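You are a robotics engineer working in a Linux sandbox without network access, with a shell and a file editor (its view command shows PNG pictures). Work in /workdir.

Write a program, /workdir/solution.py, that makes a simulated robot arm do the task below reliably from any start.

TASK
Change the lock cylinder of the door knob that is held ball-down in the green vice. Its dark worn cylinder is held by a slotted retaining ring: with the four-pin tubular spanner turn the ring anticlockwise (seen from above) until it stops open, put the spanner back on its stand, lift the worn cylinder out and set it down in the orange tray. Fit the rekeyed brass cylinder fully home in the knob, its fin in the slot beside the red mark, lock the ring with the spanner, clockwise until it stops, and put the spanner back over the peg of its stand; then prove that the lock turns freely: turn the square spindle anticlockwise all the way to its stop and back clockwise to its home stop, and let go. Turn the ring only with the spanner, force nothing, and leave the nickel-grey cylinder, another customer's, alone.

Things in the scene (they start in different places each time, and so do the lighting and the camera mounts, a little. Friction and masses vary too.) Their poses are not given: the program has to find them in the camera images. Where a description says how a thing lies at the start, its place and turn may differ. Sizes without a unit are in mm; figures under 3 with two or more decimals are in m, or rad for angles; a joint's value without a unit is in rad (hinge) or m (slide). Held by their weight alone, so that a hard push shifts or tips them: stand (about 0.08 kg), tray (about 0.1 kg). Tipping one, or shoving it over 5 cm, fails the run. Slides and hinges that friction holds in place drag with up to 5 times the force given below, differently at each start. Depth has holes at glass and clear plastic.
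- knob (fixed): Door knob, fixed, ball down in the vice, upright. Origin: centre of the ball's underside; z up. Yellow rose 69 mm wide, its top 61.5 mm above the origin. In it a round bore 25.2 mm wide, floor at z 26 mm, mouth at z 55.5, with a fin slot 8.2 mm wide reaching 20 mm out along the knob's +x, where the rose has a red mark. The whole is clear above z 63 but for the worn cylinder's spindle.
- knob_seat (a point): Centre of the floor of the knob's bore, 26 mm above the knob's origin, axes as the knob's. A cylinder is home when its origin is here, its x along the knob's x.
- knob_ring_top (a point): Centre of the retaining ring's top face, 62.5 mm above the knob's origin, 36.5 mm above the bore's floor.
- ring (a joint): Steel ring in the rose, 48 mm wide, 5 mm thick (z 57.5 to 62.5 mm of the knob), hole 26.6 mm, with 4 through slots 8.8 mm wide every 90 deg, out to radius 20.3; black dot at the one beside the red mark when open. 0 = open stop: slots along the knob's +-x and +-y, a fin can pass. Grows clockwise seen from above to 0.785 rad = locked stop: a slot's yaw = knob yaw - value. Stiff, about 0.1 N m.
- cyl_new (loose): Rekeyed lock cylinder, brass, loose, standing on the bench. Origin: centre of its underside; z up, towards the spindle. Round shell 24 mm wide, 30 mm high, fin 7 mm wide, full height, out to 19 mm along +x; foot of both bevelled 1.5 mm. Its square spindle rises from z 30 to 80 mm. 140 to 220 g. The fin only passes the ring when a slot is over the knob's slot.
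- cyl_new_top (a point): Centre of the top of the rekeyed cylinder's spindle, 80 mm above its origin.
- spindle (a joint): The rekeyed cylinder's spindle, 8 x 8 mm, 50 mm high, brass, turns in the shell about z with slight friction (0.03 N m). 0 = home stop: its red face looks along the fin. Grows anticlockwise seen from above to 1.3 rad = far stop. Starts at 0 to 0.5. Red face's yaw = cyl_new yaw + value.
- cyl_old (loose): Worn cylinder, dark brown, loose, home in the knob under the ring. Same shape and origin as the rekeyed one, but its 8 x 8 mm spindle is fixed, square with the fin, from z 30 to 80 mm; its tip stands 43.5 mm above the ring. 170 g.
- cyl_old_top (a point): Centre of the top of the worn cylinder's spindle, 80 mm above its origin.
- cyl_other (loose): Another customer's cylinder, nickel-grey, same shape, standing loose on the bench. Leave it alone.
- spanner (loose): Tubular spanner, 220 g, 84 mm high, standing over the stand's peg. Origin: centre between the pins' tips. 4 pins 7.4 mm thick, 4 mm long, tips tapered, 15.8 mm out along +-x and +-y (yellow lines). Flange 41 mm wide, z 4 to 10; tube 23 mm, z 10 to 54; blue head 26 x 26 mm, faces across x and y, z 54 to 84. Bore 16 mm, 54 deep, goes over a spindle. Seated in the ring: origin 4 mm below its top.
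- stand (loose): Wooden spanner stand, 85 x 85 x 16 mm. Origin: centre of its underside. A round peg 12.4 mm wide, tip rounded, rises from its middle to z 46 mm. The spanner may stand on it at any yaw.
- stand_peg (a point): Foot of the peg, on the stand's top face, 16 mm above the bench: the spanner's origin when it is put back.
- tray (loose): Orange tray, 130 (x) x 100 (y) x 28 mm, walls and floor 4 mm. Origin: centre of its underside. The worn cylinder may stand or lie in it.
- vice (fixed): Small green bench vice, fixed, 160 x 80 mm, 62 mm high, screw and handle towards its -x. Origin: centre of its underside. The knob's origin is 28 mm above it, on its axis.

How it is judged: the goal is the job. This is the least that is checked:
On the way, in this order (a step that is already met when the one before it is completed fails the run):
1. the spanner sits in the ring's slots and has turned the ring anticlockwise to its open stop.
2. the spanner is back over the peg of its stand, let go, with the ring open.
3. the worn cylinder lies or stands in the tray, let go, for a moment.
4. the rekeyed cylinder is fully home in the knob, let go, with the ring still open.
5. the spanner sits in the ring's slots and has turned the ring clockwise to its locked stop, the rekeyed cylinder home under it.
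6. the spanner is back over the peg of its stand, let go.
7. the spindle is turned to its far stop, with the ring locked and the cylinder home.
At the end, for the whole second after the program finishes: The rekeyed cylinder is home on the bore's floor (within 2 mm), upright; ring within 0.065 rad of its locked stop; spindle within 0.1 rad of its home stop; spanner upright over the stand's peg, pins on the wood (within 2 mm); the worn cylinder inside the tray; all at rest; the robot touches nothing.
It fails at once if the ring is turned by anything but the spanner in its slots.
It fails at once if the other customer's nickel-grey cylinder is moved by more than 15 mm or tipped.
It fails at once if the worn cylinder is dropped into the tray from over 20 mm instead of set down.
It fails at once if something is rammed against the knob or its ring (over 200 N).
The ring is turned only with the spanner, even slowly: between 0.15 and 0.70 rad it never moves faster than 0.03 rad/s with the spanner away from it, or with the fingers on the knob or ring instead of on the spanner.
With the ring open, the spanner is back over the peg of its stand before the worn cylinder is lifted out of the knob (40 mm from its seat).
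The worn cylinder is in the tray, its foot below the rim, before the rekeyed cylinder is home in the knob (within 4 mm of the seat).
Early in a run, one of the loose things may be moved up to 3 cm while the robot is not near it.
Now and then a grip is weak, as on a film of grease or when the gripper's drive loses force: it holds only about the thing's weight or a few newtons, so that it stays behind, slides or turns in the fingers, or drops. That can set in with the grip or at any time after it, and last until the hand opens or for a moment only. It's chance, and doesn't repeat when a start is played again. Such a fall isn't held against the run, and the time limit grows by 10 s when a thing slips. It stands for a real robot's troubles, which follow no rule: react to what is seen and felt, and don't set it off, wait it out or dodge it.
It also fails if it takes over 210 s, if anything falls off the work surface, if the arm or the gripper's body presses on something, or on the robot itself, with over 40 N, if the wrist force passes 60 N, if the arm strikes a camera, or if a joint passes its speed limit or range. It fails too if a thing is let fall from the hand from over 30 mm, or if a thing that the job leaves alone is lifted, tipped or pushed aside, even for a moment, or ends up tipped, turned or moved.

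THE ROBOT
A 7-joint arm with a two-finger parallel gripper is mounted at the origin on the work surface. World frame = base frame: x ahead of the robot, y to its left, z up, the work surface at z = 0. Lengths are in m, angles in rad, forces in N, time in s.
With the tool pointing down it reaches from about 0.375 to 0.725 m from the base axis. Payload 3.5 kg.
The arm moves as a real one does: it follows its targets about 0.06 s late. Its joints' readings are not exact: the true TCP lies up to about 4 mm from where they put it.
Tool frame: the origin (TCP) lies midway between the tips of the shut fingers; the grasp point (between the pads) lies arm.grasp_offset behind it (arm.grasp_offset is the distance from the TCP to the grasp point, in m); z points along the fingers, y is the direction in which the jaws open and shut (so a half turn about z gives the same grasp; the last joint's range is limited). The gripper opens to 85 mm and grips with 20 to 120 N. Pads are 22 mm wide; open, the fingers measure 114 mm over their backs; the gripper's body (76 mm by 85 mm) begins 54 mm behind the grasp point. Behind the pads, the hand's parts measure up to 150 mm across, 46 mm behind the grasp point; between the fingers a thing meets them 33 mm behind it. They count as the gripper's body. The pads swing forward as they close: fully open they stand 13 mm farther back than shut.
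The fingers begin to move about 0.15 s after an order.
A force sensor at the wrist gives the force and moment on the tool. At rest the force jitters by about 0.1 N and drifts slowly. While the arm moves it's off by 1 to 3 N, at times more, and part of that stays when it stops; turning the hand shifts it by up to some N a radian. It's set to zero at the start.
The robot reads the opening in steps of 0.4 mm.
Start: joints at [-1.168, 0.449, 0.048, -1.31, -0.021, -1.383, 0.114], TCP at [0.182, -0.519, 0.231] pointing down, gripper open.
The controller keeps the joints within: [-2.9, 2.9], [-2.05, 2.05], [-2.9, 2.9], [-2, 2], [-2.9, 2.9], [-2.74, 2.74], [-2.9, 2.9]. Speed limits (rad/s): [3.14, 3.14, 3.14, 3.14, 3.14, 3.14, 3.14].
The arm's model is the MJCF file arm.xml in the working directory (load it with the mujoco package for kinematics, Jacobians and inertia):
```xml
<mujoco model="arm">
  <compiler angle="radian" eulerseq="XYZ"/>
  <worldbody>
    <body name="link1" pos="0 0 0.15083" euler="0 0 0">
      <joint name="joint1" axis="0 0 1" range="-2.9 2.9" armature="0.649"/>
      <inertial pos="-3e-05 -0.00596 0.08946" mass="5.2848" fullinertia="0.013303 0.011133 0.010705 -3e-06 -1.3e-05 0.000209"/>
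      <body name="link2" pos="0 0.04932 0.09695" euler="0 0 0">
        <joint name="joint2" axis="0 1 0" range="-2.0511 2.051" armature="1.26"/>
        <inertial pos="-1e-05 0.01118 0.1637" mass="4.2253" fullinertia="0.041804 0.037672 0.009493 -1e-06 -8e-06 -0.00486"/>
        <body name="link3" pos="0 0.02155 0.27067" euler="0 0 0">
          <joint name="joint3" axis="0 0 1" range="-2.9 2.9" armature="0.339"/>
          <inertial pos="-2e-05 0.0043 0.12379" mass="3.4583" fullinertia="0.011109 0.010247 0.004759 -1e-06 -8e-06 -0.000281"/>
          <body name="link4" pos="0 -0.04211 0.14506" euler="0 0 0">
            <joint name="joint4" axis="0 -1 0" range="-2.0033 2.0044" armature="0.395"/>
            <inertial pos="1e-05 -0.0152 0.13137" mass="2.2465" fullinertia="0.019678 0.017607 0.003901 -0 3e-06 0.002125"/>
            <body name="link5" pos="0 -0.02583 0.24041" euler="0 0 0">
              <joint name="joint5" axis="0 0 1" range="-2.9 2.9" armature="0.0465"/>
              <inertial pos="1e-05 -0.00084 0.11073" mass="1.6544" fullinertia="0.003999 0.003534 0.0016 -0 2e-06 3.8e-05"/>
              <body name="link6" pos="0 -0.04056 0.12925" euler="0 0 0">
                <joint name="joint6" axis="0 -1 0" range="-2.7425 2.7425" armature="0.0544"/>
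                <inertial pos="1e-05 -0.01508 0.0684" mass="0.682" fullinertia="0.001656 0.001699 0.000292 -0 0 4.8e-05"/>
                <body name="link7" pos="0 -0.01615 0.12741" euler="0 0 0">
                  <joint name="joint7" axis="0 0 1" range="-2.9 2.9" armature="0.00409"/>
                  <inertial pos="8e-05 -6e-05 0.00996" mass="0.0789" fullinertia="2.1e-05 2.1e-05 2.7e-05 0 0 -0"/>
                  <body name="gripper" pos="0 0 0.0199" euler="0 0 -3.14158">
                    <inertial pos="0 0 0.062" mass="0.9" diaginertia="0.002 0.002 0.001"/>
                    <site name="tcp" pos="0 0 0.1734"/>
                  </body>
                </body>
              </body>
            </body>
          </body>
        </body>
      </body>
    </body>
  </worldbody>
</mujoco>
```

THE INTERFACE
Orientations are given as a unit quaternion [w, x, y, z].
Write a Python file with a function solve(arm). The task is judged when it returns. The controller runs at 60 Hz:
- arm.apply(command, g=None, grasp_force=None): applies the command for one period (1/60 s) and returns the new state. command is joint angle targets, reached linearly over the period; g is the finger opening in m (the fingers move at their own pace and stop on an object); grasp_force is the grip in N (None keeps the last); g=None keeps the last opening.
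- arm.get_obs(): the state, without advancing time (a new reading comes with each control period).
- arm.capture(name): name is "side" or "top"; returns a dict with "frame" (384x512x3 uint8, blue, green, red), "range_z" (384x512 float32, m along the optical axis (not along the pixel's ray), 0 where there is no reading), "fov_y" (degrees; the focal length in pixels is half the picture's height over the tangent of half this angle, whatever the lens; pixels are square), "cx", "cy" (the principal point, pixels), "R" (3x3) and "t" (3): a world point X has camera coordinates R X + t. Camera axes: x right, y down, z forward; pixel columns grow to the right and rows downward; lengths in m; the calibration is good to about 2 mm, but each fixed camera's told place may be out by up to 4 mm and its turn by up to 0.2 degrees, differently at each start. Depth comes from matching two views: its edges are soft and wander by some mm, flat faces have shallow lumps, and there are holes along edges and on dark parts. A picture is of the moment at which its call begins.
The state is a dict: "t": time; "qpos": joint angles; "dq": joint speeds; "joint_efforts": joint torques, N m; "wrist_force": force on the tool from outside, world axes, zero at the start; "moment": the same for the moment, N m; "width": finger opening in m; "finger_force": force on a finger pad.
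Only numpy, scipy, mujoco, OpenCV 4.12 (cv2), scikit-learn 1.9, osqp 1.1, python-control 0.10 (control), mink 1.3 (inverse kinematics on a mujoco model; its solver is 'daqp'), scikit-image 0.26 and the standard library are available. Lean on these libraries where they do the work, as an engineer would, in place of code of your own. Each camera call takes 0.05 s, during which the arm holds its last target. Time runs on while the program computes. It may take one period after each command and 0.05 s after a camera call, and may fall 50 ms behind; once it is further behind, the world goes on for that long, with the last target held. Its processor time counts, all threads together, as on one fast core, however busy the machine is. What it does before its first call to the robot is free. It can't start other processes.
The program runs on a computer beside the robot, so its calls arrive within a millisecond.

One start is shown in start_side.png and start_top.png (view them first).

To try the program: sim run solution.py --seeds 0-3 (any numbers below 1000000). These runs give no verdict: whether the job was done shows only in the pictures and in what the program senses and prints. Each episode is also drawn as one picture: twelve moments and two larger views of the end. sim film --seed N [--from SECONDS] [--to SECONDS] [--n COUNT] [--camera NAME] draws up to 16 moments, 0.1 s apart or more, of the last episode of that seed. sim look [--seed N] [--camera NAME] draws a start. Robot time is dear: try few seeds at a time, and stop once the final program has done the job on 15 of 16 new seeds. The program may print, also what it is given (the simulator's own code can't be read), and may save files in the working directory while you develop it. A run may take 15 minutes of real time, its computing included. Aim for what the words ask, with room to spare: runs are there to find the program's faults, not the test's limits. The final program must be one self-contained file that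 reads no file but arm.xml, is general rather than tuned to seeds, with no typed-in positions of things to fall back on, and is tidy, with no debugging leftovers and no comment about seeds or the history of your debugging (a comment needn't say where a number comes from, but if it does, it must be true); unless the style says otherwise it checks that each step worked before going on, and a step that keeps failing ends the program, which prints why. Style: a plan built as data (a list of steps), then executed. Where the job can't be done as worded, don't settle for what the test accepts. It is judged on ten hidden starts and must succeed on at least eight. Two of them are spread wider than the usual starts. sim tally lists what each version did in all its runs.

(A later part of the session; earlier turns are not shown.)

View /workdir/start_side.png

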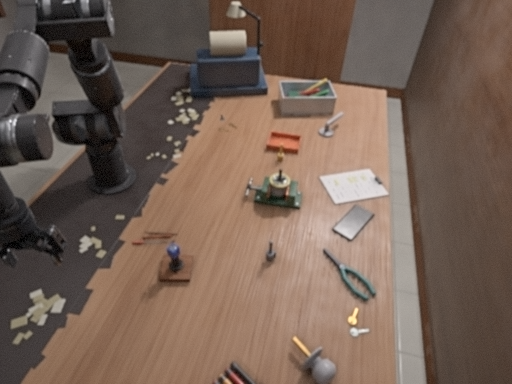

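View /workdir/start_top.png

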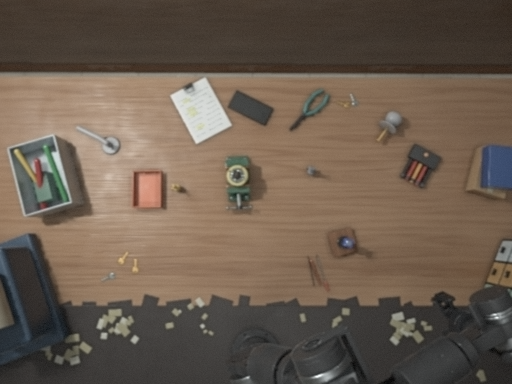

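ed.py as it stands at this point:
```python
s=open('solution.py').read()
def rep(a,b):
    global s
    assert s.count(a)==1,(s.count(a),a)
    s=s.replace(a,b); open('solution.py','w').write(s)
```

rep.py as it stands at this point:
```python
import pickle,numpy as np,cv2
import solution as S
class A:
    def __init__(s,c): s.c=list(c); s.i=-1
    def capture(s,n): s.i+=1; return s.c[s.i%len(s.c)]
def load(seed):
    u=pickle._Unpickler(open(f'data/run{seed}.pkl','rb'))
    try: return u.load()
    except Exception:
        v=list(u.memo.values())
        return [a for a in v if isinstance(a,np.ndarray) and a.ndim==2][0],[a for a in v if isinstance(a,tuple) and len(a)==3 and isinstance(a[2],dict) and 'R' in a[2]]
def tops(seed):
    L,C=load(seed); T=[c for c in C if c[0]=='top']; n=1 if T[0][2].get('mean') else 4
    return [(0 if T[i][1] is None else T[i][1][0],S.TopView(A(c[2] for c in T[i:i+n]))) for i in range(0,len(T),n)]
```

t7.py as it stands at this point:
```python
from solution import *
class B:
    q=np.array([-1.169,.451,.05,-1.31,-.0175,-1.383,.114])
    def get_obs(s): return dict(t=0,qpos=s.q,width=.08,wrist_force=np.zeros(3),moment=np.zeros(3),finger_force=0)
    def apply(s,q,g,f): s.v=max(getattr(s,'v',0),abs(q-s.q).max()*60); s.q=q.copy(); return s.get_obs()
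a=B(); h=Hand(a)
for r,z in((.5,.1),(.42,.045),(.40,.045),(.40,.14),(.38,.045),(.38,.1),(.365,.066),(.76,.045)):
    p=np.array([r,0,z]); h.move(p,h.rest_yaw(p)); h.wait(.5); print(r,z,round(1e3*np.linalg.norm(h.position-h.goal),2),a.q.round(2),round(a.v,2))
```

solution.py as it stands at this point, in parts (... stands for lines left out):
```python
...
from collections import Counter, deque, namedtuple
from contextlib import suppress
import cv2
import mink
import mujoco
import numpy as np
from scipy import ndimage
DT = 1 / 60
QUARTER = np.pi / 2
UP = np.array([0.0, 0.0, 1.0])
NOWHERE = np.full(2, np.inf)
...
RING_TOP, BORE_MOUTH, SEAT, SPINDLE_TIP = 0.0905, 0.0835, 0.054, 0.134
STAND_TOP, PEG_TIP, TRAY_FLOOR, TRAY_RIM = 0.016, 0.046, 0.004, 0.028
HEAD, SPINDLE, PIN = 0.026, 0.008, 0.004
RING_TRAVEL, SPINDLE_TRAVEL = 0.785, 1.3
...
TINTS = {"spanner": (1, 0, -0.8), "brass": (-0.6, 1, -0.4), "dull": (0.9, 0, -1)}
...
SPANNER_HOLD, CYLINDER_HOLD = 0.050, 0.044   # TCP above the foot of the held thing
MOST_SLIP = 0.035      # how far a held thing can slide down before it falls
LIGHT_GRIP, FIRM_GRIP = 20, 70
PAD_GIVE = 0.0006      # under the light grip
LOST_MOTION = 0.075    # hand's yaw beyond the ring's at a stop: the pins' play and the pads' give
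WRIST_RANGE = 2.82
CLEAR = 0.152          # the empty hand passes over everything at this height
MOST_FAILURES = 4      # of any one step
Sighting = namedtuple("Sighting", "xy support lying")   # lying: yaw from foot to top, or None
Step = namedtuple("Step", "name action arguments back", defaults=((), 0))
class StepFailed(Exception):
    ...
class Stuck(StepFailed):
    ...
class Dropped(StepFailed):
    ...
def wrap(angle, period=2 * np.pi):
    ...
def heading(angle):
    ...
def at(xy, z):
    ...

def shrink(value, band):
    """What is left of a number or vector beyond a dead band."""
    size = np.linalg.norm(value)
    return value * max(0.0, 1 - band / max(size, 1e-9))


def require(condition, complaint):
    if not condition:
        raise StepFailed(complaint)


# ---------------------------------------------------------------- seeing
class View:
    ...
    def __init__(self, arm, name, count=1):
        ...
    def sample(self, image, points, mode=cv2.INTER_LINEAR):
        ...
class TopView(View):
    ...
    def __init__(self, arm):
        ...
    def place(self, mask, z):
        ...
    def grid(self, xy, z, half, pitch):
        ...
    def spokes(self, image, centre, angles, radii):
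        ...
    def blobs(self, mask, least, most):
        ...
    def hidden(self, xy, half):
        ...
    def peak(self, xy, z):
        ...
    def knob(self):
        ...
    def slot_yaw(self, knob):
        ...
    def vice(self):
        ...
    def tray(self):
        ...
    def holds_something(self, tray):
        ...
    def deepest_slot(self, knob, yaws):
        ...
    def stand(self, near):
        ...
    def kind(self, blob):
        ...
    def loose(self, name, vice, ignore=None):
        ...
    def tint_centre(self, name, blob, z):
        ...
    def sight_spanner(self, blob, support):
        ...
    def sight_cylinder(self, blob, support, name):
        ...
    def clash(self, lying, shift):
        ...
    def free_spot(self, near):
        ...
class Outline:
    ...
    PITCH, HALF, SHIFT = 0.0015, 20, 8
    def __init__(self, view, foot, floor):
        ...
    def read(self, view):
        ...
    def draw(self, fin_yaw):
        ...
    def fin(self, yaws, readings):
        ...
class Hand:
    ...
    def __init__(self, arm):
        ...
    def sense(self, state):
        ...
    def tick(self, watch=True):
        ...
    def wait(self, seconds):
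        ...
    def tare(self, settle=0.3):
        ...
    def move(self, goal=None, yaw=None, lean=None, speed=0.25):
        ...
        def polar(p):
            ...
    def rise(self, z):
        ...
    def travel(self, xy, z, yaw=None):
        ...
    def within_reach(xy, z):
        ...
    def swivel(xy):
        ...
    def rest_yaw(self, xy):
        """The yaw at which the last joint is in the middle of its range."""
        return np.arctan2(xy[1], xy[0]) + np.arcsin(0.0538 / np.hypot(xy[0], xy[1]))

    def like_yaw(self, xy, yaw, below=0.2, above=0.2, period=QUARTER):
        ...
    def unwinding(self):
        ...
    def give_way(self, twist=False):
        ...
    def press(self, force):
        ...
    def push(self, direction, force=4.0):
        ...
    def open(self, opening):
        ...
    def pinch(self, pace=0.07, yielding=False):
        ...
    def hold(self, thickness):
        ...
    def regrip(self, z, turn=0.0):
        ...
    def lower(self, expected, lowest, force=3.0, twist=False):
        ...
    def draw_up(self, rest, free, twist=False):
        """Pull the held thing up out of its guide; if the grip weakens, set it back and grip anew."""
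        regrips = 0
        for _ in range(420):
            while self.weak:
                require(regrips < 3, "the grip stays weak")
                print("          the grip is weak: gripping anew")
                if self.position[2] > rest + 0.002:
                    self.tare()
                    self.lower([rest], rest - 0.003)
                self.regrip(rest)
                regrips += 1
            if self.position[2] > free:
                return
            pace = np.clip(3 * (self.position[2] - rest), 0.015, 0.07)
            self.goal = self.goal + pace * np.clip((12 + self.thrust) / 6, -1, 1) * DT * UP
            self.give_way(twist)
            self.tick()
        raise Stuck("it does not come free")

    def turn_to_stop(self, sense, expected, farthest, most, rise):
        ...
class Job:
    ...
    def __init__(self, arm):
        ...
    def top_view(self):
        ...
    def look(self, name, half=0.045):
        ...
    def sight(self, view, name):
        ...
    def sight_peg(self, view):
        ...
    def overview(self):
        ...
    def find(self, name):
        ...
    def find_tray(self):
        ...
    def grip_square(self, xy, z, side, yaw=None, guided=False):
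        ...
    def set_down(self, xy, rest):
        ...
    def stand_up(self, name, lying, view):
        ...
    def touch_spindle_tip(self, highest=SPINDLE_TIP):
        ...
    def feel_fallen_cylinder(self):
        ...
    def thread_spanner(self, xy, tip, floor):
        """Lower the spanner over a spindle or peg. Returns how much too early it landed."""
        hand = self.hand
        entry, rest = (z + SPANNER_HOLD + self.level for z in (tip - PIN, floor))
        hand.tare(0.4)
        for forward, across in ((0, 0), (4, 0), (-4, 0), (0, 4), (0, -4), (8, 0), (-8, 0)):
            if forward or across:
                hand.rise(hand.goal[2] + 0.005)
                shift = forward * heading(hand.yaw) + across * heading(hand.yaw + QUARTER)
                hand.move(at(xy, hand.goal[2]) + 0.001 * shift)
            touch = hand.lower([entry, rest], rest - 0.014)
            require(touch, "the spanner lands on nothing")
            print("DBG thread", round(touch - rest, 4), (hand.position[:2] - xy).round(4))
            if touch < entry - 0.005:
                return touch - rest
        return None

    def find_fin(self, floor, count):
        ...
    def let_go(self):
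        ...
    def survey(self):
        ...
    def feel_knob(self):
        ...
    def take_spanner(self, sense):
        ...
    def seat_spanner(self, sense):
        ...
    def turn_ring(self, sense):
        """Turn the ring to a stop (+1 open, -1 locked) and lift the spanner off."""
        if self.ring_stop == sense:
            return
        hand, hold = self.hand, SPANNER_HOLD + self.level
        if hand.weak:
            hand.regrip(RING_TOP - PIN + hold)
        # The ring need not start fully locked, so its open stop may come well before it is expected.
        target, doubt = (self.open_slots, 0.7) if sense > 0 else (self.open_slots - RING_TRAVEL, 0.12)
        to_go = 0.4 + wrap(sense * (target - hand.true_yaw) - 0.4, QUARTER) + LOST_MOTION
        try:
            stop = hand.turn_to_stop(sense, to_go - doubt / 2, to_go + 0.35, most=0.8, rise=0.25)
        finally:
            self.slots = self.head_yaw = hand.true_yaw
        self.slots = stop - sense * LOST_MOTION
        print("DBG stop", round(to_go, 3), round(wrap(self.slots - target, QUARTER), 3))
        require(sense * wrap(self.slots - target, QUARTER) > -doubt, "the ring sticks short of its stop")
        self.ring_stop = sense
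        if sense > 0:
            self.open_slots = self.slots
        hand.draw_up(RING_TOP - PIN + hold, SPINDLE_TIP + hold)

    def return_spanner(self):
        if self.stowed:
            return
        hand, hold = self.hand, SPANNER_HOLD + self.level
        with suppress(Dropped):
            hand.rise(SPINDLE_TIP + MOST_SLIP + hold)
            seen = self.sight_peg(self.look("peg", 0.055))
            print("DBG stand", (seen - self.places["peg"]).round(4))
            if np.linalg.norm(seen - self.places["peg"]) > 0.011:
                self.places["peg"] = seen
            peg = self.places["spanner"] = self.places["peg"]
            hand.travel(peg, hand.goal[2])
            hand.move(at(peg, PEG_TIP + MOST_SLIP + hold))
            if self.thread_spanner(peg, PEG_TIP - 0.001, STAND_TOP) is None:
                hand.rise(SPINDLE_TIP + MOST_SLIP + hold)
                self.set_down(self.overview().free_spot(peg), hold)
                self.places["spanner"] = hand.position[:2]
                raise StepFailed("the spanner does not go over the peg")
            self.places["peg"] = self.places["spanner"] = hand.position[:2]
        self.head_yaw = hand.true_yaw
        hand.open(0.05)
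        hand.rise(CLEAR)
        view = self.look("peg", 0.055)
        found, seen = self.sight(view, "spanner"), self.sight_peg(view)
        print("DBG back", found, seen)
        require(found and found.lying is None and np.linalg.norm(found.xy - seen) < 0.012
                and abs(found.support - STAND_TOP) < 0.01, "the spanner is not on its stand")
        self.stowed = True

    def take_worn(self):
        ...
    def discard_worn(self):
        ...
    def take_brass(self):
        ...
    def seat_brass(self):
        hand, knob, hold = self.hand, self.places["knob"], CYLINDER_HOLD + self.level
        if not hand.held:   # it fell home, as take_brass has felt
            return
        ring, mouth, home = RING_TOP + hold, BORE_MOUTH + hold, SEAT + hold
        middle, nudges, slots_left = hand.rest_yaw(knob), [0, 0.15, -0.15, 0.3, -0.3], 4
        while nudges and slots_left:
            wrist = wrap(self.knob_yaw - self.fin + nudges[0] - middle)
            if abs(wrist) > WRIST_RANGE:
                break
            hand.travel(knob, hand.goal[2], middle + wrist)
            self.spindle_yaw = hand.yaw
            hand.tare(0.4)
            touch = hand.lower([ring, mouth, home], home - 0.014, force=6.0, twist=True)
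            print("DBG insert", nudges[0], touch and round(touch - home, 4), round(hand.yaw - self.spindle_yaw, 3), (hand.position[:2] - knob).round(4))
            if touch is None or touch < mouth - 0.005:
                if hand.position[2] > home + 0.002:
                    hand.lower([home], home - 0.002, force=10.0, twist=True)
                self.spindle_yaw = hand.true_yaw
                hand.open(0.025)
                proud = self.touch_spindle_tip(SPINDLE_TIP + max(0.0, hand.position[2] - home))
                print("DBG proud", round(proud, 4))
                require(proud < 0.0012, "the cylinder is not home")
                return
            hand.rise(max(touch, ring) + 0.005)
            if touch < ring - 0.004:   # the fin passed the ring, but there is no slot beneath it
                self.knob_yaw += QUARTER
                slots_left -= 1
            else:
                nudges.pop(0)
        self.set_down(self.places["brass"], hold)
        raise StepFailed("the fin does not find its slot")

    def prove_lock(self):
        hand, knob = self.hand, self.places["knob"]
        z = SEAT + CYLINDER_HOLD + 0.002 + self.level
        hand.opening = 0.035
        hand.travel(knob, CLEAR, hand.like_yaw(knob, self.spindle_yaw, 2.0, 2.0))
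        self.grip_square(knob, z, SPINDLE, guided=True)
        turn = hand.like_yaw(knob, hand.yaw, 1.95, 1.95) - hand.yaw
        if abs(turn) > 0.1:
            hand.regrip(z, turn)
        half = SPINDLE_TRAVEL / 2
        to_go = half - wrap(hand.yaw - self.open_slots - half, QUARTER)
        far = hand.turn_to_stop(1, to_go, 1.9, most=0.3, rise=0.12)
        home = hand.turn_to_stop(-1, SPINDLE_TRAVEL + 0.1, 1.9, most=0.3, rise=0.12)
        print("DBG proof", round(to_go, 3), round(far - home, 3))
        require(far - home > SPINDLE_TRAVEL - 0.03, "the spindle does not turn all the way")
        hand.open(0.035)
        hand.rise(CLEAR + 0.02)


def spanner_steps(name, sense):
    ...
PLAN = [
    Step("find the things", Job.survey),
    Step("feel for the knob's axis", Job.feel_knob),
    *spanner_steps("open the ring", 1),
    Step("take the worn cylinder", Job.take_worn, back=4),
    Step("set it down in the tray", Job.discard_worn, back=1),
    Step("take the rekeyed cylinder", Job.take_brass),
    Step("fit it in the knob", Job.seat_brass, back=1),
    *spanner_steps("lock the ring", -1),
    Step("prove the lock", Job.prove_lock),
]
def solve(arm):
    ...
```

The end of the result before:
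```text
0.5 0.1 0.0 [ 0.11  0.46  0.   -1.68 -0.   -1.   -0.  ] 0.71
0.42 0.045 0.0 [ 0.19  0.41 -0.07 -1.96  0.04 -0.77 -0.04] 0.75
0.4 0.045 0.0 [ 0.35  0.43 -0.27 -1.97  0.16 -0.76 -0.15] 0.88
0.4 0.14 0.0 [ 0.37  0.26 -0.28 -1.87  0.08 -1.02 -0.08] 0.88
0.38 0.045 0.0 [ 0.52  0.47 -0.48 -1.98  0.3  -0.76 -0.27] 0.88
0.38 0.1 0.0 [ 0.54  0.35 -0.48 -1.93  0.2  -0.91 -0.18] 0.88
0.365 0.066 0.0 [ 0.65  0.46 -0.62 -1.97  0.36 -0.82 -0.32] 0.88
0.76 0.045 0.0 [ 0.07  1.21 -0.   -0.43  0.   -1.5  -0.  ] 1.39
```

```bash
cd /workdir; python3 - <<'E'
from ed import rep
rep("np.arcsin(0.0538 / np.hypot(xy[0], xy[1]))","np.arcsin(0.0538 / np.hypot(xy[0], xy[1])) + 0.45 * self.swivel(xy)")
rep('''        hand, hold = self.hand, SPANNER_HOLD + self.level
        if hand.weak:''','''        hand, hold, start = self.hand, SPANNER_HOLD + self.level, self.slots
        if hand.weak:''')
rep('''        self.ring_stop = sense
''','''        note(f"the ring stopped after {abs(self.slots - start):.2f} rad")
        self.ring_stop = sense
''')
rep('print("          the grip is weak: gripping anew")','note("the grip is weak: gripping anew")')
rep('''def require(''','''def note(text):
    print(" " * 12 + text)


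def require(''')
rep('''                require(proud < 0.0012, "the cylinder''','''                note(f"its tip is {1000 * proud:+.1f} mm from where the worn one's was")
                require(proud < 0.0012, "the cylinder''')
rep('''        require(far - home >''','''        note(f"the hand turned {far - home:.2f} rad from stop to stop")
        require(far - home >''')
rep("Returns how much too early it landed.","Returns how much too early it landed, or None.")
E
python3 t7.py | cut -c1-70; cp solution.py dbg_version.py; sed -i '/print("DBG/d' solution.py; awk 'length>120{print FILENAME": "FNR}' solution.py; wc -l solution.py; sed -n '/^class Job/,$p' solution.py
```

```bash
cd /workdir; sim run solution.py --seeds 100-107 > f1.log; grep -v -E " s  (find|feel|take|seat|open|put|set it|fit|lock|prove)" f1.log
```

```text
0.5 0.1 0.0 [ 0.11  0.46  0.   -1.68 -0.   -1.   -0.  ] 0.71
0.42 0.045 0.0 [ 0.19  0.41 -0.07 -1.96  0.04 -0.77 -0.  ] 0.75
0.4 0.045 0.0 [ 0.35  0.43 -0.27 -1.97  0.16 -0.76 -0.02] 0.88
0.4 0.14 0.0 [ 0.37  0.26 -0.28 -1.87  0.08 -1.02  0.05] 0.88
0.38 0.045 0.0 [ 0.52  0.47 -0.48 -1.98  0.3  -0.76 -0.06] 0.88
0.38 0.1 0.0 [ 0.54  0.35 -0.48 -1.93  0.2  -0.91  0.04] 0.88
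0.365 0.066 0.0 [ 0.65  0.46 -0.62 -1.97  0.36 -0.82 -0.03] 0.88
0.76 0.045 0.0 [ 0.07  1.21 -0.   -0.43  0.   -1.5  -0.  ] 1.39
1121 solution.py
class Job:
    """The steps of the job, and what has been learnt about the scene on the way."""

    def __init__(self, arm):
        self.hand, self.arm = Hand(arm), arm
        self.places = {}            # where each thing was last, in the arm's coordinates
        self.offset = np.zeros(2)   # from the top camera's coordinates to the arm's
        self.level = 0.0            # what the arm reads at the height of the bench
        self.peg_shift = 0.0        # from the stand's centre in the depth image to its peg
        self.vice = None            # height image of the fixed things
        self.slots = None           # yaw of the ring's slots now
        self.open_slots = None      # and at the open stop
        self.ring_stop = None       # +1 at the open stop, -1 at the locked stop
        self.stowed = True          # whether the spanner is on its stand
        self.knob_yaw = None        # of the fin's slot
        self.head_yaw = None        # of the spanner when it was let go
        self.misses = 0             # failed tries at picking up a fallen thing
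        self.worn_moved = False     # whether the worn cylinder may have left its seat
        self.worn_yaw = None        # of the hand when it took the worn cylinder from the knob
        self.fin = None             # of the rekeyed cylinder, in the hand
        self.spindle_yaw = None     # of the rekeyed cylinder's spindle, in the knob

    # ------------------------------------------------------------ looking

    def top_view(self):
        """A view from above. Each one also keeps track of the other customer's cylinder."""
        view = TopView(self.arm)
        for found in view.loose("dull", self.vice):
            if found.lying is None and np.linalg.norm(found.xy + self.offset - self.places["other"]) < 0.036:
                self.places["other"] = found.xy + self.offset
        return view

    def look(self, name, half=0.045):
        """A view from above of a thing's last place, swinging the arm aside if it is in the way."""
        hand, xy = self.hand, self.places[name]
        for _ in range(5):
            view = self.top_view()
            if not view.hidden(xy - self.offset, half):
                return view
            here, there = (np.arctan2(p[1], p[0]) for p in (hand.goal, xy))
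            away = np.copysign(max(0.6, abs(here - there) + 0.25), here - there if abs(here - there) > 0.1 else -there)
            hand.travel(np.hypot(*hand.goal[:2]) * heading(there + away), max(CLEAR, hand.goal[2]))
        raise StepFailed("the arm hides the bench from the top camera")

    def sight(self, view, name):
        """The sighting of a loose thing that is nearest to its last place, or None."""
        sightings = view.loose("dull" if name == "worn" else name, self.vice, self.places["other"] - self.offset)
        sightings = [s._replace(xy=s.xy + self.offset) for s in sightings]
        return min(sightings, key=lambda s: np.linalg.norm(s.xy - self.places[name]), default=None)

    def sight_peg(self, view):
        return view.stand(self.places["peg"] - self.offset) + self.peg_shift + self.offset

    def overview(self):
        """A view with the arm swung clear of the whole work area."""
        hand = self.hand
        hand.travel(0.5 * heading(np.copysign(1.2, hand.goal[1])), max(CLEAR, hand.goal[2]))
        return self.top_view()

    def find(self, name):
        """Where a loose thing stands, after standing it up if it fell; None if it is on the knob."""
        found = self.sight(self.look(name), name)
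        if found is None or found.lying is not None:
            view = self.overview()
            found = self.sight(view, name)
            if found is None:
                on_knob = view.peak(self.places["knob"] - self.offset, 0.12) > (0.15 if name == "spanner" else 0.097)
                require(on_knob, f"the {name} part is not to be seen")
                return None
        if np.linalg.norm(found.xy - self.places["knob"]) < 0.015:
            return None
        if found.lying is not None:
            found = self.stand_up(name, found, view)
        self.places[name] = found.xy
        return found

    def find_tray(self):
        view = self.look("tray", 0.075)
        corners = view.tray()
        if corners is None:
            view = self.overview()
            corners = view.tray()
        require(corners is not None, "the tray is not to be seen")
        self.places["tray"] = corners.mean(axis=0) + self.offset
        return view, corners

    # ------------------------------------------------------------ handling

    def grip_square(self, xy, z, side, yaw=None, guided=False):
        """Grip an upright square by its flats.

        Light pinches gauge its yaw. A loose one is pinched from two sides, which centres it.
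        """
        hand = self.hand
        hand.opening = opening = 1.42 * side + 0.024
        hand.travel(xy, max(CLEAR, z + 0.05, hand.goal[2]), hand.like_yaw(xy, hand.yaw if yaw is None else yaw))
        if hand.goal[2] > z + 0.06:
            hand.move(hand.within_reach(xy, z + 0.045))
        hand.move(at(xy, z), speed=0.1)
        trials, pinches = np.linspace(0, QUARTER, 158), []
        for _ in range(7):
            hand.tare(0.2)
            size = hand.pinch(yielding=guided)
            require(0.8 * side < size < 1.42 * side + 0.002, "it is not between the fingers")
            centred = guided or (pinches and abs(wrap(hand.yaw - pinches[-1][0], QUARTER)) < 0.2)
            flat = size < side + 0.0009
            if flat and centred:
                hand.hold(side)
                return
            pinches.append((hand.yaw, size))
            misfit = 0   # each pinch turns the square a little, so older ones count for less
            for pinch_yaw, pinch_size in pinches:
                skew = abs(wrap(trials - pinch_yaw, QUARTER))
                misfit = 0.2 * misfit + (side * (0.1 + 0.9 * (np.cos(skew) + np.sin(skew))) - pinch_size) ** 2
            error = 0 if flat else wrap(trials[np.argmin(misfit)] - hand.yaw, QUARTER)
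            hand.open(opening if len(pinches) < 2 else opening - 0.008)
            hand.move(yaw=hand.yaw + error + QUARTER * hand.unwinding())
        raise StepFailed("the fingers do not find its flats")

    def set_down(self, xy, rest):
        """Carry the held thing to a place and lower it until it is borne."""
        hand = self.hand
        hand.travel(xy, CLEAR + rest)
        hand.move(at(xy, rest + MOST_SLIP))
        hand.tare()
        require(hand.lower([rest], rest - 0.015), "the bench was not felt")

    def stand_up(self, name, lying, view):
        """Lay a fallen thing across a free spot, grip it aslant, and swing it upright."""
        hand = self.hand
        # Thickness at the grip, the grip's distance from the foot, and its height and droop when lying.
        side, length, height, droop = (HEAD, 0.069, 0.0145, 0.1) if name == "spanner" else (SPINDLE, 0.058, 0.012, 0)
        low, slant, corner = self.level + 0.003, np.pi / 4, 0.008
        spot, opening, seen = view.free_spot(lying.xy), side + 0.028, lying._replace(xy=lying.xy - self.offset)
        # Where that grip is cramped, the spanner's tube or the cylinder's shell will do for a start.
        grips = sorted([(0.0, side), (-0.043, 0.023)], key=lambda grip: view.clash(seen, grip[0]) // 50)
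        shift, thickness = grips[self.misses % 2]
        hand.opening = thickness + (0.017 if self.misses else 0.026)
        self.misses += 1
        xy = lying.xy + shift * heading(lying.lying)[:2]
        require(np.linalg.norm(xy - self.places["other"]) > 0.045, "it lies too near the other customer's cylinder")
        hand.travel(xy, max(CLEAR, hand.goal[2]), hand.like_yaw(xy, lying.lying, period=np.pi))
        sense = np.sign(np.cos(hand.yaw - lying.lying))
        hand.move(at(xy, lying.support + 0.045), speed=0.1)
        hand.tare()
        if hand.lower([lying.support + low, TRAY_RIM - 0.003], lying.support + low):
            hand.rise(hand.goal[2] + 0.005)
        require(hand.pinch() > 0.8 * thickness, "the fallen part is not between the fingers")
        hand.hold(thickness)
        self.misses = 0
        hand.travel(spot, CLEAR + 0.02, hand.like_yaw(spot, hand.rest_yaw(spot) + QUARTER, 1, 1, np.pi))
        self.places[name] = spot
        self.set_down(spot, low)
        hand.open(opening)
        along = sense * heading(hand.yaw)
        grip = at(spot, self.level + 0.0105) - (corner + shift) * along
        hand.move(grip + 0.005 * UP)
        hand.move(lean=sense * slant)
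        hand.move(grip)
        hand.wait(0.3)
        require(hand.pinch() > 0.8 * side, "the fallen part is not between the fingers")
        hand.hold(side)
        rest = self.level + length - corner
        hand.move(at(grip, rest + 0.022))
        hand.move(lean=-sense * (slant + droop))
        hand.tare(0.4)
        require(hand.lower([rest + 0.004, rest - 0.004], rest - 0.02), "the bench was not felt")
        hand.open(opening)
        upright = hand.position - (height - 0.0105) * along
        hand.move(hand.goal + 0.05 * (UP - along))
        hand.move(at(upright, CLEAR), lean=0.0)
        return Sighting(upright[:2], 0.0, None)

    def touch_spindle_tip(self, highest=SPINDLE_TIP):
        """How far above its home height the tip of the spindle in the knob is."""
        hand, home = self.hand, SPINDLE_TIP + self.level
        hand.move(at(self.places["knob"], highest + self.level + 0.009))
        hand.grip = LIGHT_GRIP
        hand.open(0.0)
        hand.tare(0.25)
        touch = hand.lower([home, highest + self.level], home - 0.008, force=2.5)
        hand.rise(max(CLEAR, hand.goal[2] + 0.015))
        require(touch, "no spindle was felt in the knob")
        return touch - home

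    def feel_fallen_cylinder(self):
        """How far from home a cylinder is that slipped from the fingers onto the knob."""
        self.hand.travel(self.places["knob"], CLEAR + 0.04)
        return self.touch_spindle_tip(SPINDLE_TIP + RING_TOP - SEAT)

    def thread_spanner(self, xy, tip, floor):
        """Lower the spanner over a spindle or peg. Returns how much too early it landed, or None."""
        hand = self.hand
        entry, rest = (z + SPANNER_HOLD + self.level for z in (tip - PIN, floor))
        hand.tare(0.4)
        for forward, across in ((0, 0), (4, 0), (-4, 0), (0, 4), (0, -4), (8, 0), (-8, 0)):
            if forward or across:
                hand.rise(hand.goal[2] + 0.005)
                shift = forward * heading(hand.yaw) + across * heading(hand.yaw + QUARTER)
                hand.move(at(xy, hand.goal[2]) + 0.001 * shift)
            touch = hand.lower([entry, rest], rest - 0.014)
            require(touch, "the spanner lands on nothing")
            if touch < entry - 0.005:
                return touch - rest
        return None

    def find_fin(self, floor, count):
        """Turn the held cylinder before the side camera, and return its fin's angle in the hand."""
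        hand = self.hand
        hand.move(at(hand.goal, floor + 0.016 + CYLINDER_HOLD + self.level))
        while True:
            hand.wait(0.25)
            view = View(self.arm, "side")
            outline = Outline(view, hand.goal - (CYLINDER_HOLD + self.level) * UP, floor)
            if outline.read(view)[1] < 0.03 or hand.goal[2] > CLEAR:
                break
            hand.rise(hand.goal[2] + 0.025)
        yaws, readings = [], []
        middle, sense = hand.rest_yaw(hand.goal), hand.unwinding()
        first = middle - sense * max(abs(middle - hand.yaw), 0.7)
        for yaw in first + sense * np.linspace(0, 3.4, count):
            hand.move(yaw=yaw)
            hand.wait(0.05)
            yaws.append(hand.true_yaw)
            readings.append(outline.read(View(self.arm, "side"))[0])
        return outline.fin(yaws, readings)

    def let_go(self):
        """After a failure: set down what is held, where it is, and withdraw."""
        hand = self.hand
        with suppress(StepFailed):
            if hand.held and hand.thrust < 2:
                hand.tare()
                hand.lower([hand.goal[2]], self.level + 0.002)
        hand.open(min(0.085, hand.width + 0.025))
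        with suppress(StepFailed):
            hand.rise(CLEAR + 0.045)
            hand.move(lean=0.0)

    # ------------------------------------------------------------ the steps

    def survey(self):
        view = TopView(self.arm)
        knob, tray = view.knob(), view.tray()
        require(knob is not None and tray is not None, "the knob or the tray is not to be seen")
        self.vice = view.vice()
        self.places.update(knob=knob, worn=knob, tray=tray.mean(axis=0))
        for name, kind in (("spanner", "spanner"), ("brass", "brass"), ("other", "dull")):
            standing = [found.xy for found in view.loose(kind, self.vice) if found.lying is None]
            require(standing or name == "other", f"the {name} part is not to be seen")
            self.places[name] = min(standing, key=lambda xy: np.linalg.norm(xy - knob), default=NOWHERE)
        peg = self.places["peg"] = self.places["spanner"]
        self.peg_shift = peg - view.stand(peg)
        self.slots = view.slot_yaw(knob)
        self.open_slots = self.slots + RING_TRAVEL

    def feel_knob(self):
        """Pinch the worn spindle two ways and find the middle of its play; then touch its tip."""
        hand, seen = self.hand, self.places["knob"]
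        hand.opening = opening = 0.042
        first = hand.like_yaw(seen, self.open_slots, above=QUARTER + 0.1)
        hand.travel(seen, CLEAR, first)
        centre = at(seen, SEAT + CYLINDER_HOLD + 0.004)
        yaws = [first, first + QUARTER]
        for _ in range(5):
            hand.move(centre, yaws[0], speed=0.1)
            hand.tare()
            size = hand.pinch(pace=0.03, yielding=True)
            require(0.006 < size < 0.014, "the worn spindle is not between the fingers")
            jaws = heading(hand.yaw + QUARTER)
            ends = [(hand.push(sense * jaws) - centre) @ jaws for sense in (1, -1)]
            if np.ptp(ends) < 0.0035 and not hand.weak:
                yaws.pop(0)
            hand.goal = centre = centre + np.mean(ends) * jaws
            hand.open(opening)
            if not yaws:
                break
        require(not yaws, "the worn spindle does not sit firmly between the fingers")
        shift = centre[:2] - seen
        self.offset = self.offset + shift
        self.places = {name: xy + shift for name, xy in self.places.items()}
        self.level += self.touch_spindle_tip()

    def take_spanner(self, sense):
        if self.ring_stop == sense and self.stowed:
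            return
        hand, last, self.stowed = self.hand, self.places["spanner"], False
        found = self.find("spanner")
        if found is None:
            xy, support, tip = self.places["knob"], RING_TOP - PIN, SPINDLE_TIP
            self.ring_stop = None
        elif found.support > STAND_TOP / 2 and np.linalg.norm(found.xy - self.places["peg"]) < 0.04:
            unmoved = self.head_yaw is not None and np.linalg.norm(found.xy - last) < 0.009
            xy, support, tip = last if unmoved else found.xy, STAND_TOP, PEG_TIP
            self.places["peg"] = xy
        else:
            xy, support, tip = found.xy, max(0.0, found.support), found.support + 0.01
        hold = SPANNER_HOLD + self.level
        self.grip_square(xy, support + hold, HEAD, self.head_yaw)
        hand.draw_up(support + hold, tip + hold)
        hand.rise(SPINDLE_TIP + MOST_SLIP + hold)

    def seat_spanner(self, sense):
        """Land the pins beside the slots and slide them in, turning against the ring's present stop."""
        if self.ring_stop == sense:
            return
        hand, knob = self.hand, self.places["knob"]
        hand.travel(knob, hand.goal[2], hand.like_yaw(knob, self.slots + sense * 0.32, 1.9, 1.9))
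        slip = self.thread_spanner(knob, SPINDLE_TIP, RING_TOP)
        if slip is None:
            self.return_spanner()
            raise StepFailed("the spanner does not go over the spindle")
        if abs(slip) > 0.006 or hand.weak:
            hand.regrip(RING_TOP + SPANNER_HOLD + self.level)
        top, start = hand.position[2], hand.yaw
        for _ in range(600):
            if hand.position[2] < top - 0.003 or abs(hand.torque) > 0.3:
                break
            require(abs(hand.yaw - start) < 1.8, "the pins do not find the slots")
            hand.press(4.0)
            hand.yaw -= sense * 0.3 * np.clip(hand.thrust / 2 - 0.3, 0, 1) * DT
            hand.give_way()
            hand.tick()
        hand.lower([top - PIN], top - 0.008, force=4.0, twist=True)
        require(top - hand.position[2] < 0.007, "the spanner slides in the fingers")
        self.slots = self.head_yaw = hand.true_yaw

    def turn_ring(self, sense):
        """Turn the ring to a stop (+1 open, -1 locked) and lift the spanner off."""
        if self.ring_stop == sense:
            return
        hand, hold, start = self.hand, SPANNER_HOLD + self.level, self.slots
        if hand.weak:
            hand.regrip(RING_TOP - PIN + hold)
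        # The ring need not start fully locked, so its open stop may come well before it is expected.
        target, doubt = (self.open_slots, 0.7) if sense > 0 else (self.open_slots - RING_TRAVEL, 0.12)
        to_go = 0.4 + wrap(sense * (target - hand.true_yaw) - 0.4, QUARTER) + LOST_MOTION
        try:
            stop = hand.turn_to_stop(sense, to_go - doubt / 2, to_go + 0.35, most=0.8, rise=0.25)
        finally:
            self.slots = self.head_yaw = hand.true_yaw
        self.slots = stop - sense * LOST_MOTION
        require(sense * wrap(self.slots - target, QUARTER) > -doubt, "the ring sticks short of its stop")
        note(f"the ring stopped after {abs(self.slots - start):.2f} rad")
        self.ring_stop = sense
        if sense > 0:
            self.open_slots = self.slots
        hand.draw_up(RING_TOP - PIN + hold, SPINDLE_TIP + hold)

    def return_spanner(self):
        if self.stowed:
            return
        hand, hold = self.hand, SPANNER_HOLD + self.level
        with suppress(Dropped):
            hand.rise(SPINDLE_TIP + MOST_SLIP + hold)
            seen = self.sight_peg(self.look("peg", 0.055))
            if np.linalg.norm(seen - self.places["peg"]) > 0.011:
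                self.places["peg"] = seen
            peg = self.places["spanner"] = self.places["peg"]
            hand.travel(peg, hand.goal[2])
            hand.move(at(peg, PEG_TIP + MOST_SLIP + hold))
            if self.thread_spanner(peg, PEG_TIP - 0.001, STAND_TOP) is None:
                hand.rise(SPINDLE_TIP + MOST_SLIP + hold)
                self.set_down(self.overview().free_spot(peg), hold)
                self.places["spanner"] = hand.position[:2]
                raise StepFailed("the spanner does not go over the peg")
            self.places["peg"] = self.places["spanner"] = hand.position[:2]
        self.head_yaw = hand.true_yaw
        hand.open(0.05)
        hand.rise(CLEAR)
        view = self.look("peg", 0.055)
        found, seen = self.sight(view, "spanner"), self.sight_peg(view)
        require(found and found.lying is None and np.linalg.norm(found.xy - seen) < 0.012
                and abs(found.support - STAND_TOP) < 0.01, "the spanner is not on its stand")
        self.stowed = True

    def take_worn(self):
        hand, knob = self.hand, self.places["knob"]
        hold, proud, found = CYLINDER_HOLD + self.level, 0.0, None
        self.find_tray()
        if self.worn_moved:
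            found = self.find("worn")
            proud = 0.0 if found else self.feel_fallen_cylinder()
        if found:
            self.grip_square(found.xy, found.support + hold, SPINDLE)
            self.worn_yaw = None
        else:
            self.grip_square(knob, SEAT + proud + hold, SPINDLE, self.open_slots, guided=True)
            self.worn_yaw, self.worn_moved = hand.yaw, True
            try:
                hand.draw_up(SEAT + proud + hold, RING_TOP + 0.004 + hold, twist=True)
            except Stuck:
                self.ring_stop = None   # so the ring is opened again
                raise
        hand.rise(0.105 + MOST_SLIP + hold)

    def discard_worn(self):
        """Set the worn cylinder in the tray. On the way its fin tells where the knob's slot is."""
        hand, rest = self.hand, TRAY_FLOOR + CYLINDER_HOLD + self.level
        with suppress(Dropped):
            hand.travel(self.places["tray"], hand.goal[2])
            if self.worn_yaw is None:
                hand.move(at(hand.goal, rest + MOST_SLIP))
            else:
                fin_yaw = self.worn_yaw + self.find_fin(TRAY_RIM, 6)
                self.knob_yaw = fin_yaw + wrap(self.open_slots - fin_yaw, QUARTER)
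            hand.tare(0.2)
            require(hand.lower([rest], rest - 0.014, force=2.5), "the tray's floor was not felt")
        hand.open(0.03)
        hand.rise(CLEAR)
        view, corners = self.find_tray()
        require(view.holds_something(corners), "the worn cylinder is not in the tray")

    def take_brass(self):
        """Grip the rekeyed cylinder's spindle so that the wrist can bring the fin to its slot."""
        hand, knob = self.hand, self.places["knob"]
        if self.knob_yaw is None:
            view, yaws = self.look("knob"), self.open_slots + QUARTER * np.arange(4)
            self.knob_yaw = view.deepest_slot(knob - self.offset, yaws)
        rest, found = CYLINDER_HOLD + self.level, self.find("brass")
        if found is None:
            proud = self.feel_fallen_cylinder()
            if proud < 0.0012:
                return
            self.grip_square(knob, SEAT + proud + rest, SPINDLE, self.spindle_yaw, guided=True)
            hand.draw_up(SEAT + proud + rest, RING_TOP + 0.004 + rest, twist=True)
            self.set_down(self.places["brass"], rest)
            hand.open(0.035)
        elif found.support > 0.003:
            rest += found.support
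        self.grip_square(self.places["brass"], rest, SPINDLE)
        hand.draw_up(rest, rest + 0.003)
        self.fin = self.find_fin(rest - CYLINDER_HOLD - self.level, 11)
        hand.tare(0.2)
        touch = hand.lower([rest], rest - 0.005, force=2.5)
        require(touch and abs(touch - rest) < 0.004, "the cylinder slid in the fingers")
        if abs(wrap(self.knob_yaw - self.fin - hand.rest_yaw(knob))) > WRIST_RANGE - 0.35:
            turn = QUARTER * hand.unwinding()
            hand.regrip(rest, turn)
            self.fin -= turn
        hand.draw_up(rest, rest + 0.004)
        hand.rise(0.105 + MOST_SLIP + CYLINDER_HOLD)

    def seat_brass(self):
        hand, knob, hold = self.hand, self.places["knob"], CYLINDER_HOLD + self.level
        if not hand.held:   # it fell home, as take_brass has felt
            return
        ring, mouth, home = RING_TOP + hold, BORE_MOUTH + hold, SEAT + hold
        middle, nudges, slots_left = hand.rest_yaw(knob), [0, 0.15, -0.15, 0.3, -0.3], 4
        while nudges and slots_left:
            wrist = wrap(self.knob_yaw - self.fin + nudges[0] - middle)
            if abs(wrist) > WRIST_RANGE:
                break
            hand.travel(knob, hand.goal[2], middle + wrist)
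            self.spindle_yaw = hand.yaw
            hand.tare(0.4)
            touch = hand.lower([ring, mouth, home], home - 0.014, force=6.0, twist=True)
            if touch is None or touch < mouth - 0.005:
                if hand.position[2] > home + 0.002:
                    hand.lower([home], home - 0.002, force=10.0, twist=True)
                self.spindle_yaw = hand.true_yaw
                hand.open(0.025)
                proud = self.touch_spindle_tip(SPINDLE_TIP + max(0.0, hand.position[2] - home))
                note(f"its tip is {1000 * proud:+.1f} mm from where the worn one's was")
                require(proud < 0.0012, "the cylinder is not home")
                return
            hand.rise(max(touch, ring) + 0.005)
            if touch < ring - 0.004:   # the fin passed the ring, but there is no slot beneath it
                self.knob_yaw += QUARTER
                slots_left -= 1
            else:
                nudges.pop(0)
        self.set_down(self.places["brass"], hold)
        raise StepFailed("the fin does not find its slot")

    def prove_lock(self):
        hand, knob = self.hand, self.places["knob"]
        z = SEAT + CYLINDER_HOLD + 0.002 + self.level
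        hand.opening = 0.035
        hand.travel(knob, CLEAR, hand.like_yaw(knob, self.spindle_yaw, 2.0, 2.0))
        self.grip_square(knob, z, SPINDLE, guided=True)
        turn = hand.like_yaw(knob, hand.yaw, 1.95, 1.95) - hand.yaw
        if abs(turn) > 0.1:
            hand.regrip(z, turn)
        half = SPINDLE_TRAVEL / 2
        to_go = half - wrap(hand.yaw - self.open_slots - half, QUARTER)
        far = hand.turn_to_stop(1, to_go, 1.9, most=0.3, rise=0.12)
        home = hand.turn_to_stop(-1, SPINDLE_TRAVEL + 0.1, 1.9, most=0.3, rise=0.12)
        note(f"the hand turned {far - home:.2f} rad from stop to stop")
        require(far - home > SPINDLE_TRAVEL - 0.03, "the spindle does not turn all the way")
        hand.open(0.035)
        hand.rise(CLEAR + 0.02)


def spanner_steps(name, sense):
    return [Step("take the spanner", Job.take_spanner, (sense,)),
            Step("seat the spanner in the ring", Job.seat_spanner, (sense,), back=1),
            Step(name, Job.turn_ring, (sense,), back=2),
            Step("put the spanner back", Job.return_spanner, back=3)]


# Each step checks its own outcome; after a failure the work resumes `back` steps earlier.
PLAN = [
    Step("find the things", Job.survey),
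    Step("feel for the knob's axis", Job.feel_knob),
    *spanner_steps("open the ring", 1),
    Step("take the worn cylinder", Job.take_worn, back=4),
    Step("set it down in the tray", Job.discard_worn, back=1),
    Step("take the rekeyed cylinder", Job.take_brass),
    Step("fit it in the knob", Job.seat_brass, back=1),
    *spanner_steps("lock the ring", -1),
    Step("prove the lock", Job.prove_lock),
]


def solve(arm):
    job, failures, index = Job(arm), Counter(), 0
    while index < len(PLAN):
        step = PLAN[index]
        print(f"{job.hand.time:6.1f} s  {step.name}")
        try:
            step.action(job, *step.arguments)
            index += 1
        except StepFailed as failure:
            print(f"{job.hand.time:6.1f} s  failed: {failure}")
            job.let_go()
            failures[index] += 1
            if failures[index] == MOST_FAILURES:
                print(f"Giving up: '{step.name}' failed {MOST_FAILURES} times, the last because {failure}.")
                return
            index -= step.back
    print(f"{job.hand.time:6.1f} s  done")
```

```text
seed 100: ran (130.52 s, 0.14 s of it while the program computed)
  peaks (forces smoothed over 0.04 s; joint_speed as a share of its limit): {'wrist_N': 11.91, 'joint_speed': 0.78}
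  printed:
                the ring stopped after 0.63 rad
                its tip is -0.0 mm from where the worn one's was
                the grip is weak: gripping anew
                the ring stopped after 0.76 rad
                the hand turned 1.57 rad from stop to stop
     129.2 s  done
seed 101: ran (131.84 s, 0.12 s of it while the program computed)
  peaks (forces smoothed over 0.04 s; joint_speed as a share of its limit): {'wrist_N': 13.14, 'joint_speed': 0.77}
  printed:
                the grip is weak: gripping anew
                the grip is weak: gripping anew
                the ring stopped after 0.69 rad
                its tip is -0.0 mm from where the worn one's was
                the ring stopped after 0.76 rad
                the hand turned 1.52 rad from stop to stop
     130.5 s  done
seed 102: ran (137.8 s, 0.12 s of it while the program computed)
  peaks (forces smoothed over 0.04 s; joint_speed as a share of its limit): {'wrist_N': 9.74, 'joint_speed': 0.76}
  printed:
                the ring stopped after 0.51 rad
                its tip is -0.0 mm from where the worn one's was
                the ring stopped after 0.76 rad
                the hand turned 1.55 rad from stop to stop
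     136.5 s  done
seed 103: ran (133.35 s, 0.08 s of it while the program computed)
  peaks (forces smoothed over 0.04 s; joint_speed as a share of its limit): {'wrist_N': 12.65, 'joint_speed': 0.81}
  printed:
                the ring stopped after 0.58 rad
                its tip is -0.0 mm from where the worn one's was
                the ring stopped after 0.76 rad
                the hand turned 1.53 rad from stop to stop
     132.1 s  done
seed 104: ran (135.38 s)
  peaks (forces smoothed over 0.04 s; joint_speed as a share of its limit): {'wrist_N': 12.83, 'joint_speed': 0.77}
  printed:
                the ring stopped after 0.50 rad
                its tip is -0.1 mm from where the worn one's was
                the ring stopped after 0.74 rad
                the hand turned 1.53 rad from stop to stop
     134.1 s  done
seed 105: ran (128.54 s, 0.06 s of it while the program computed)
  peaks (forces smoothed over 0.04 s; joint_speed as a share of its limit): {'wrist_N': 11.92, 'joint_speed': 0.78}
  printed:
                the ring stopped after 0.57 rad
                its tip is +0.0 mm from where the worn one's was
                the ring stopped after 0.75 rad
                the hand turned 1.54 rad from stop to stop
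     127.2 s  done
seed 106: ran (134.72 s)
  peaks (forces smoothed over 0.04 s; joint_speed as a share of its limit): {'wrist_N': 13.82, 'joint_speed': 0.78}
  printed:
                the ring stopped after 0.51 rad
                its tip is -0.0 mm from where the worn one's was
                the ring stopped after 0.74 rad
                the hand turned 1.53 rad from stop to stop
     133.4 s  done
seed 107: ran (134.13 s, 0.05 s of it while the program computed)
  peaks (forces smoothed over 0.04 s; joint_speed as a share of its limit): {'wrist_N': 12.69, 'joint_speed': 0.78}
  printed:
                the ring stopped after 0.48 rad
                its tip is -0.0 mm from where the worn one's was
                the ring stopped after 0.81 rad
                the hand turned 1.54 rad from stop to stop
     132.8 s  done
seed 100 drawn, picture: /workdir/pics/film_51_100.png
seed 101 drawn, picture: /workdir/pics/film_51_101.png
seed 102 drawn, picture: /workdir/pics/film_51_102.png
seed 103 drawn, picture: /workdir/pics/film_51_103.png
seed 104 drawn, picture: /workdir/pics/film_51_104.png
seed 105 drawn, picture: /workdir/pics/film_51_105.png
seed 106 drawn, picture: /workdir/pics/film_51_106.png
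seed 107 drawn, picture: /workdir/pics/film_51_107.png
8 run
```

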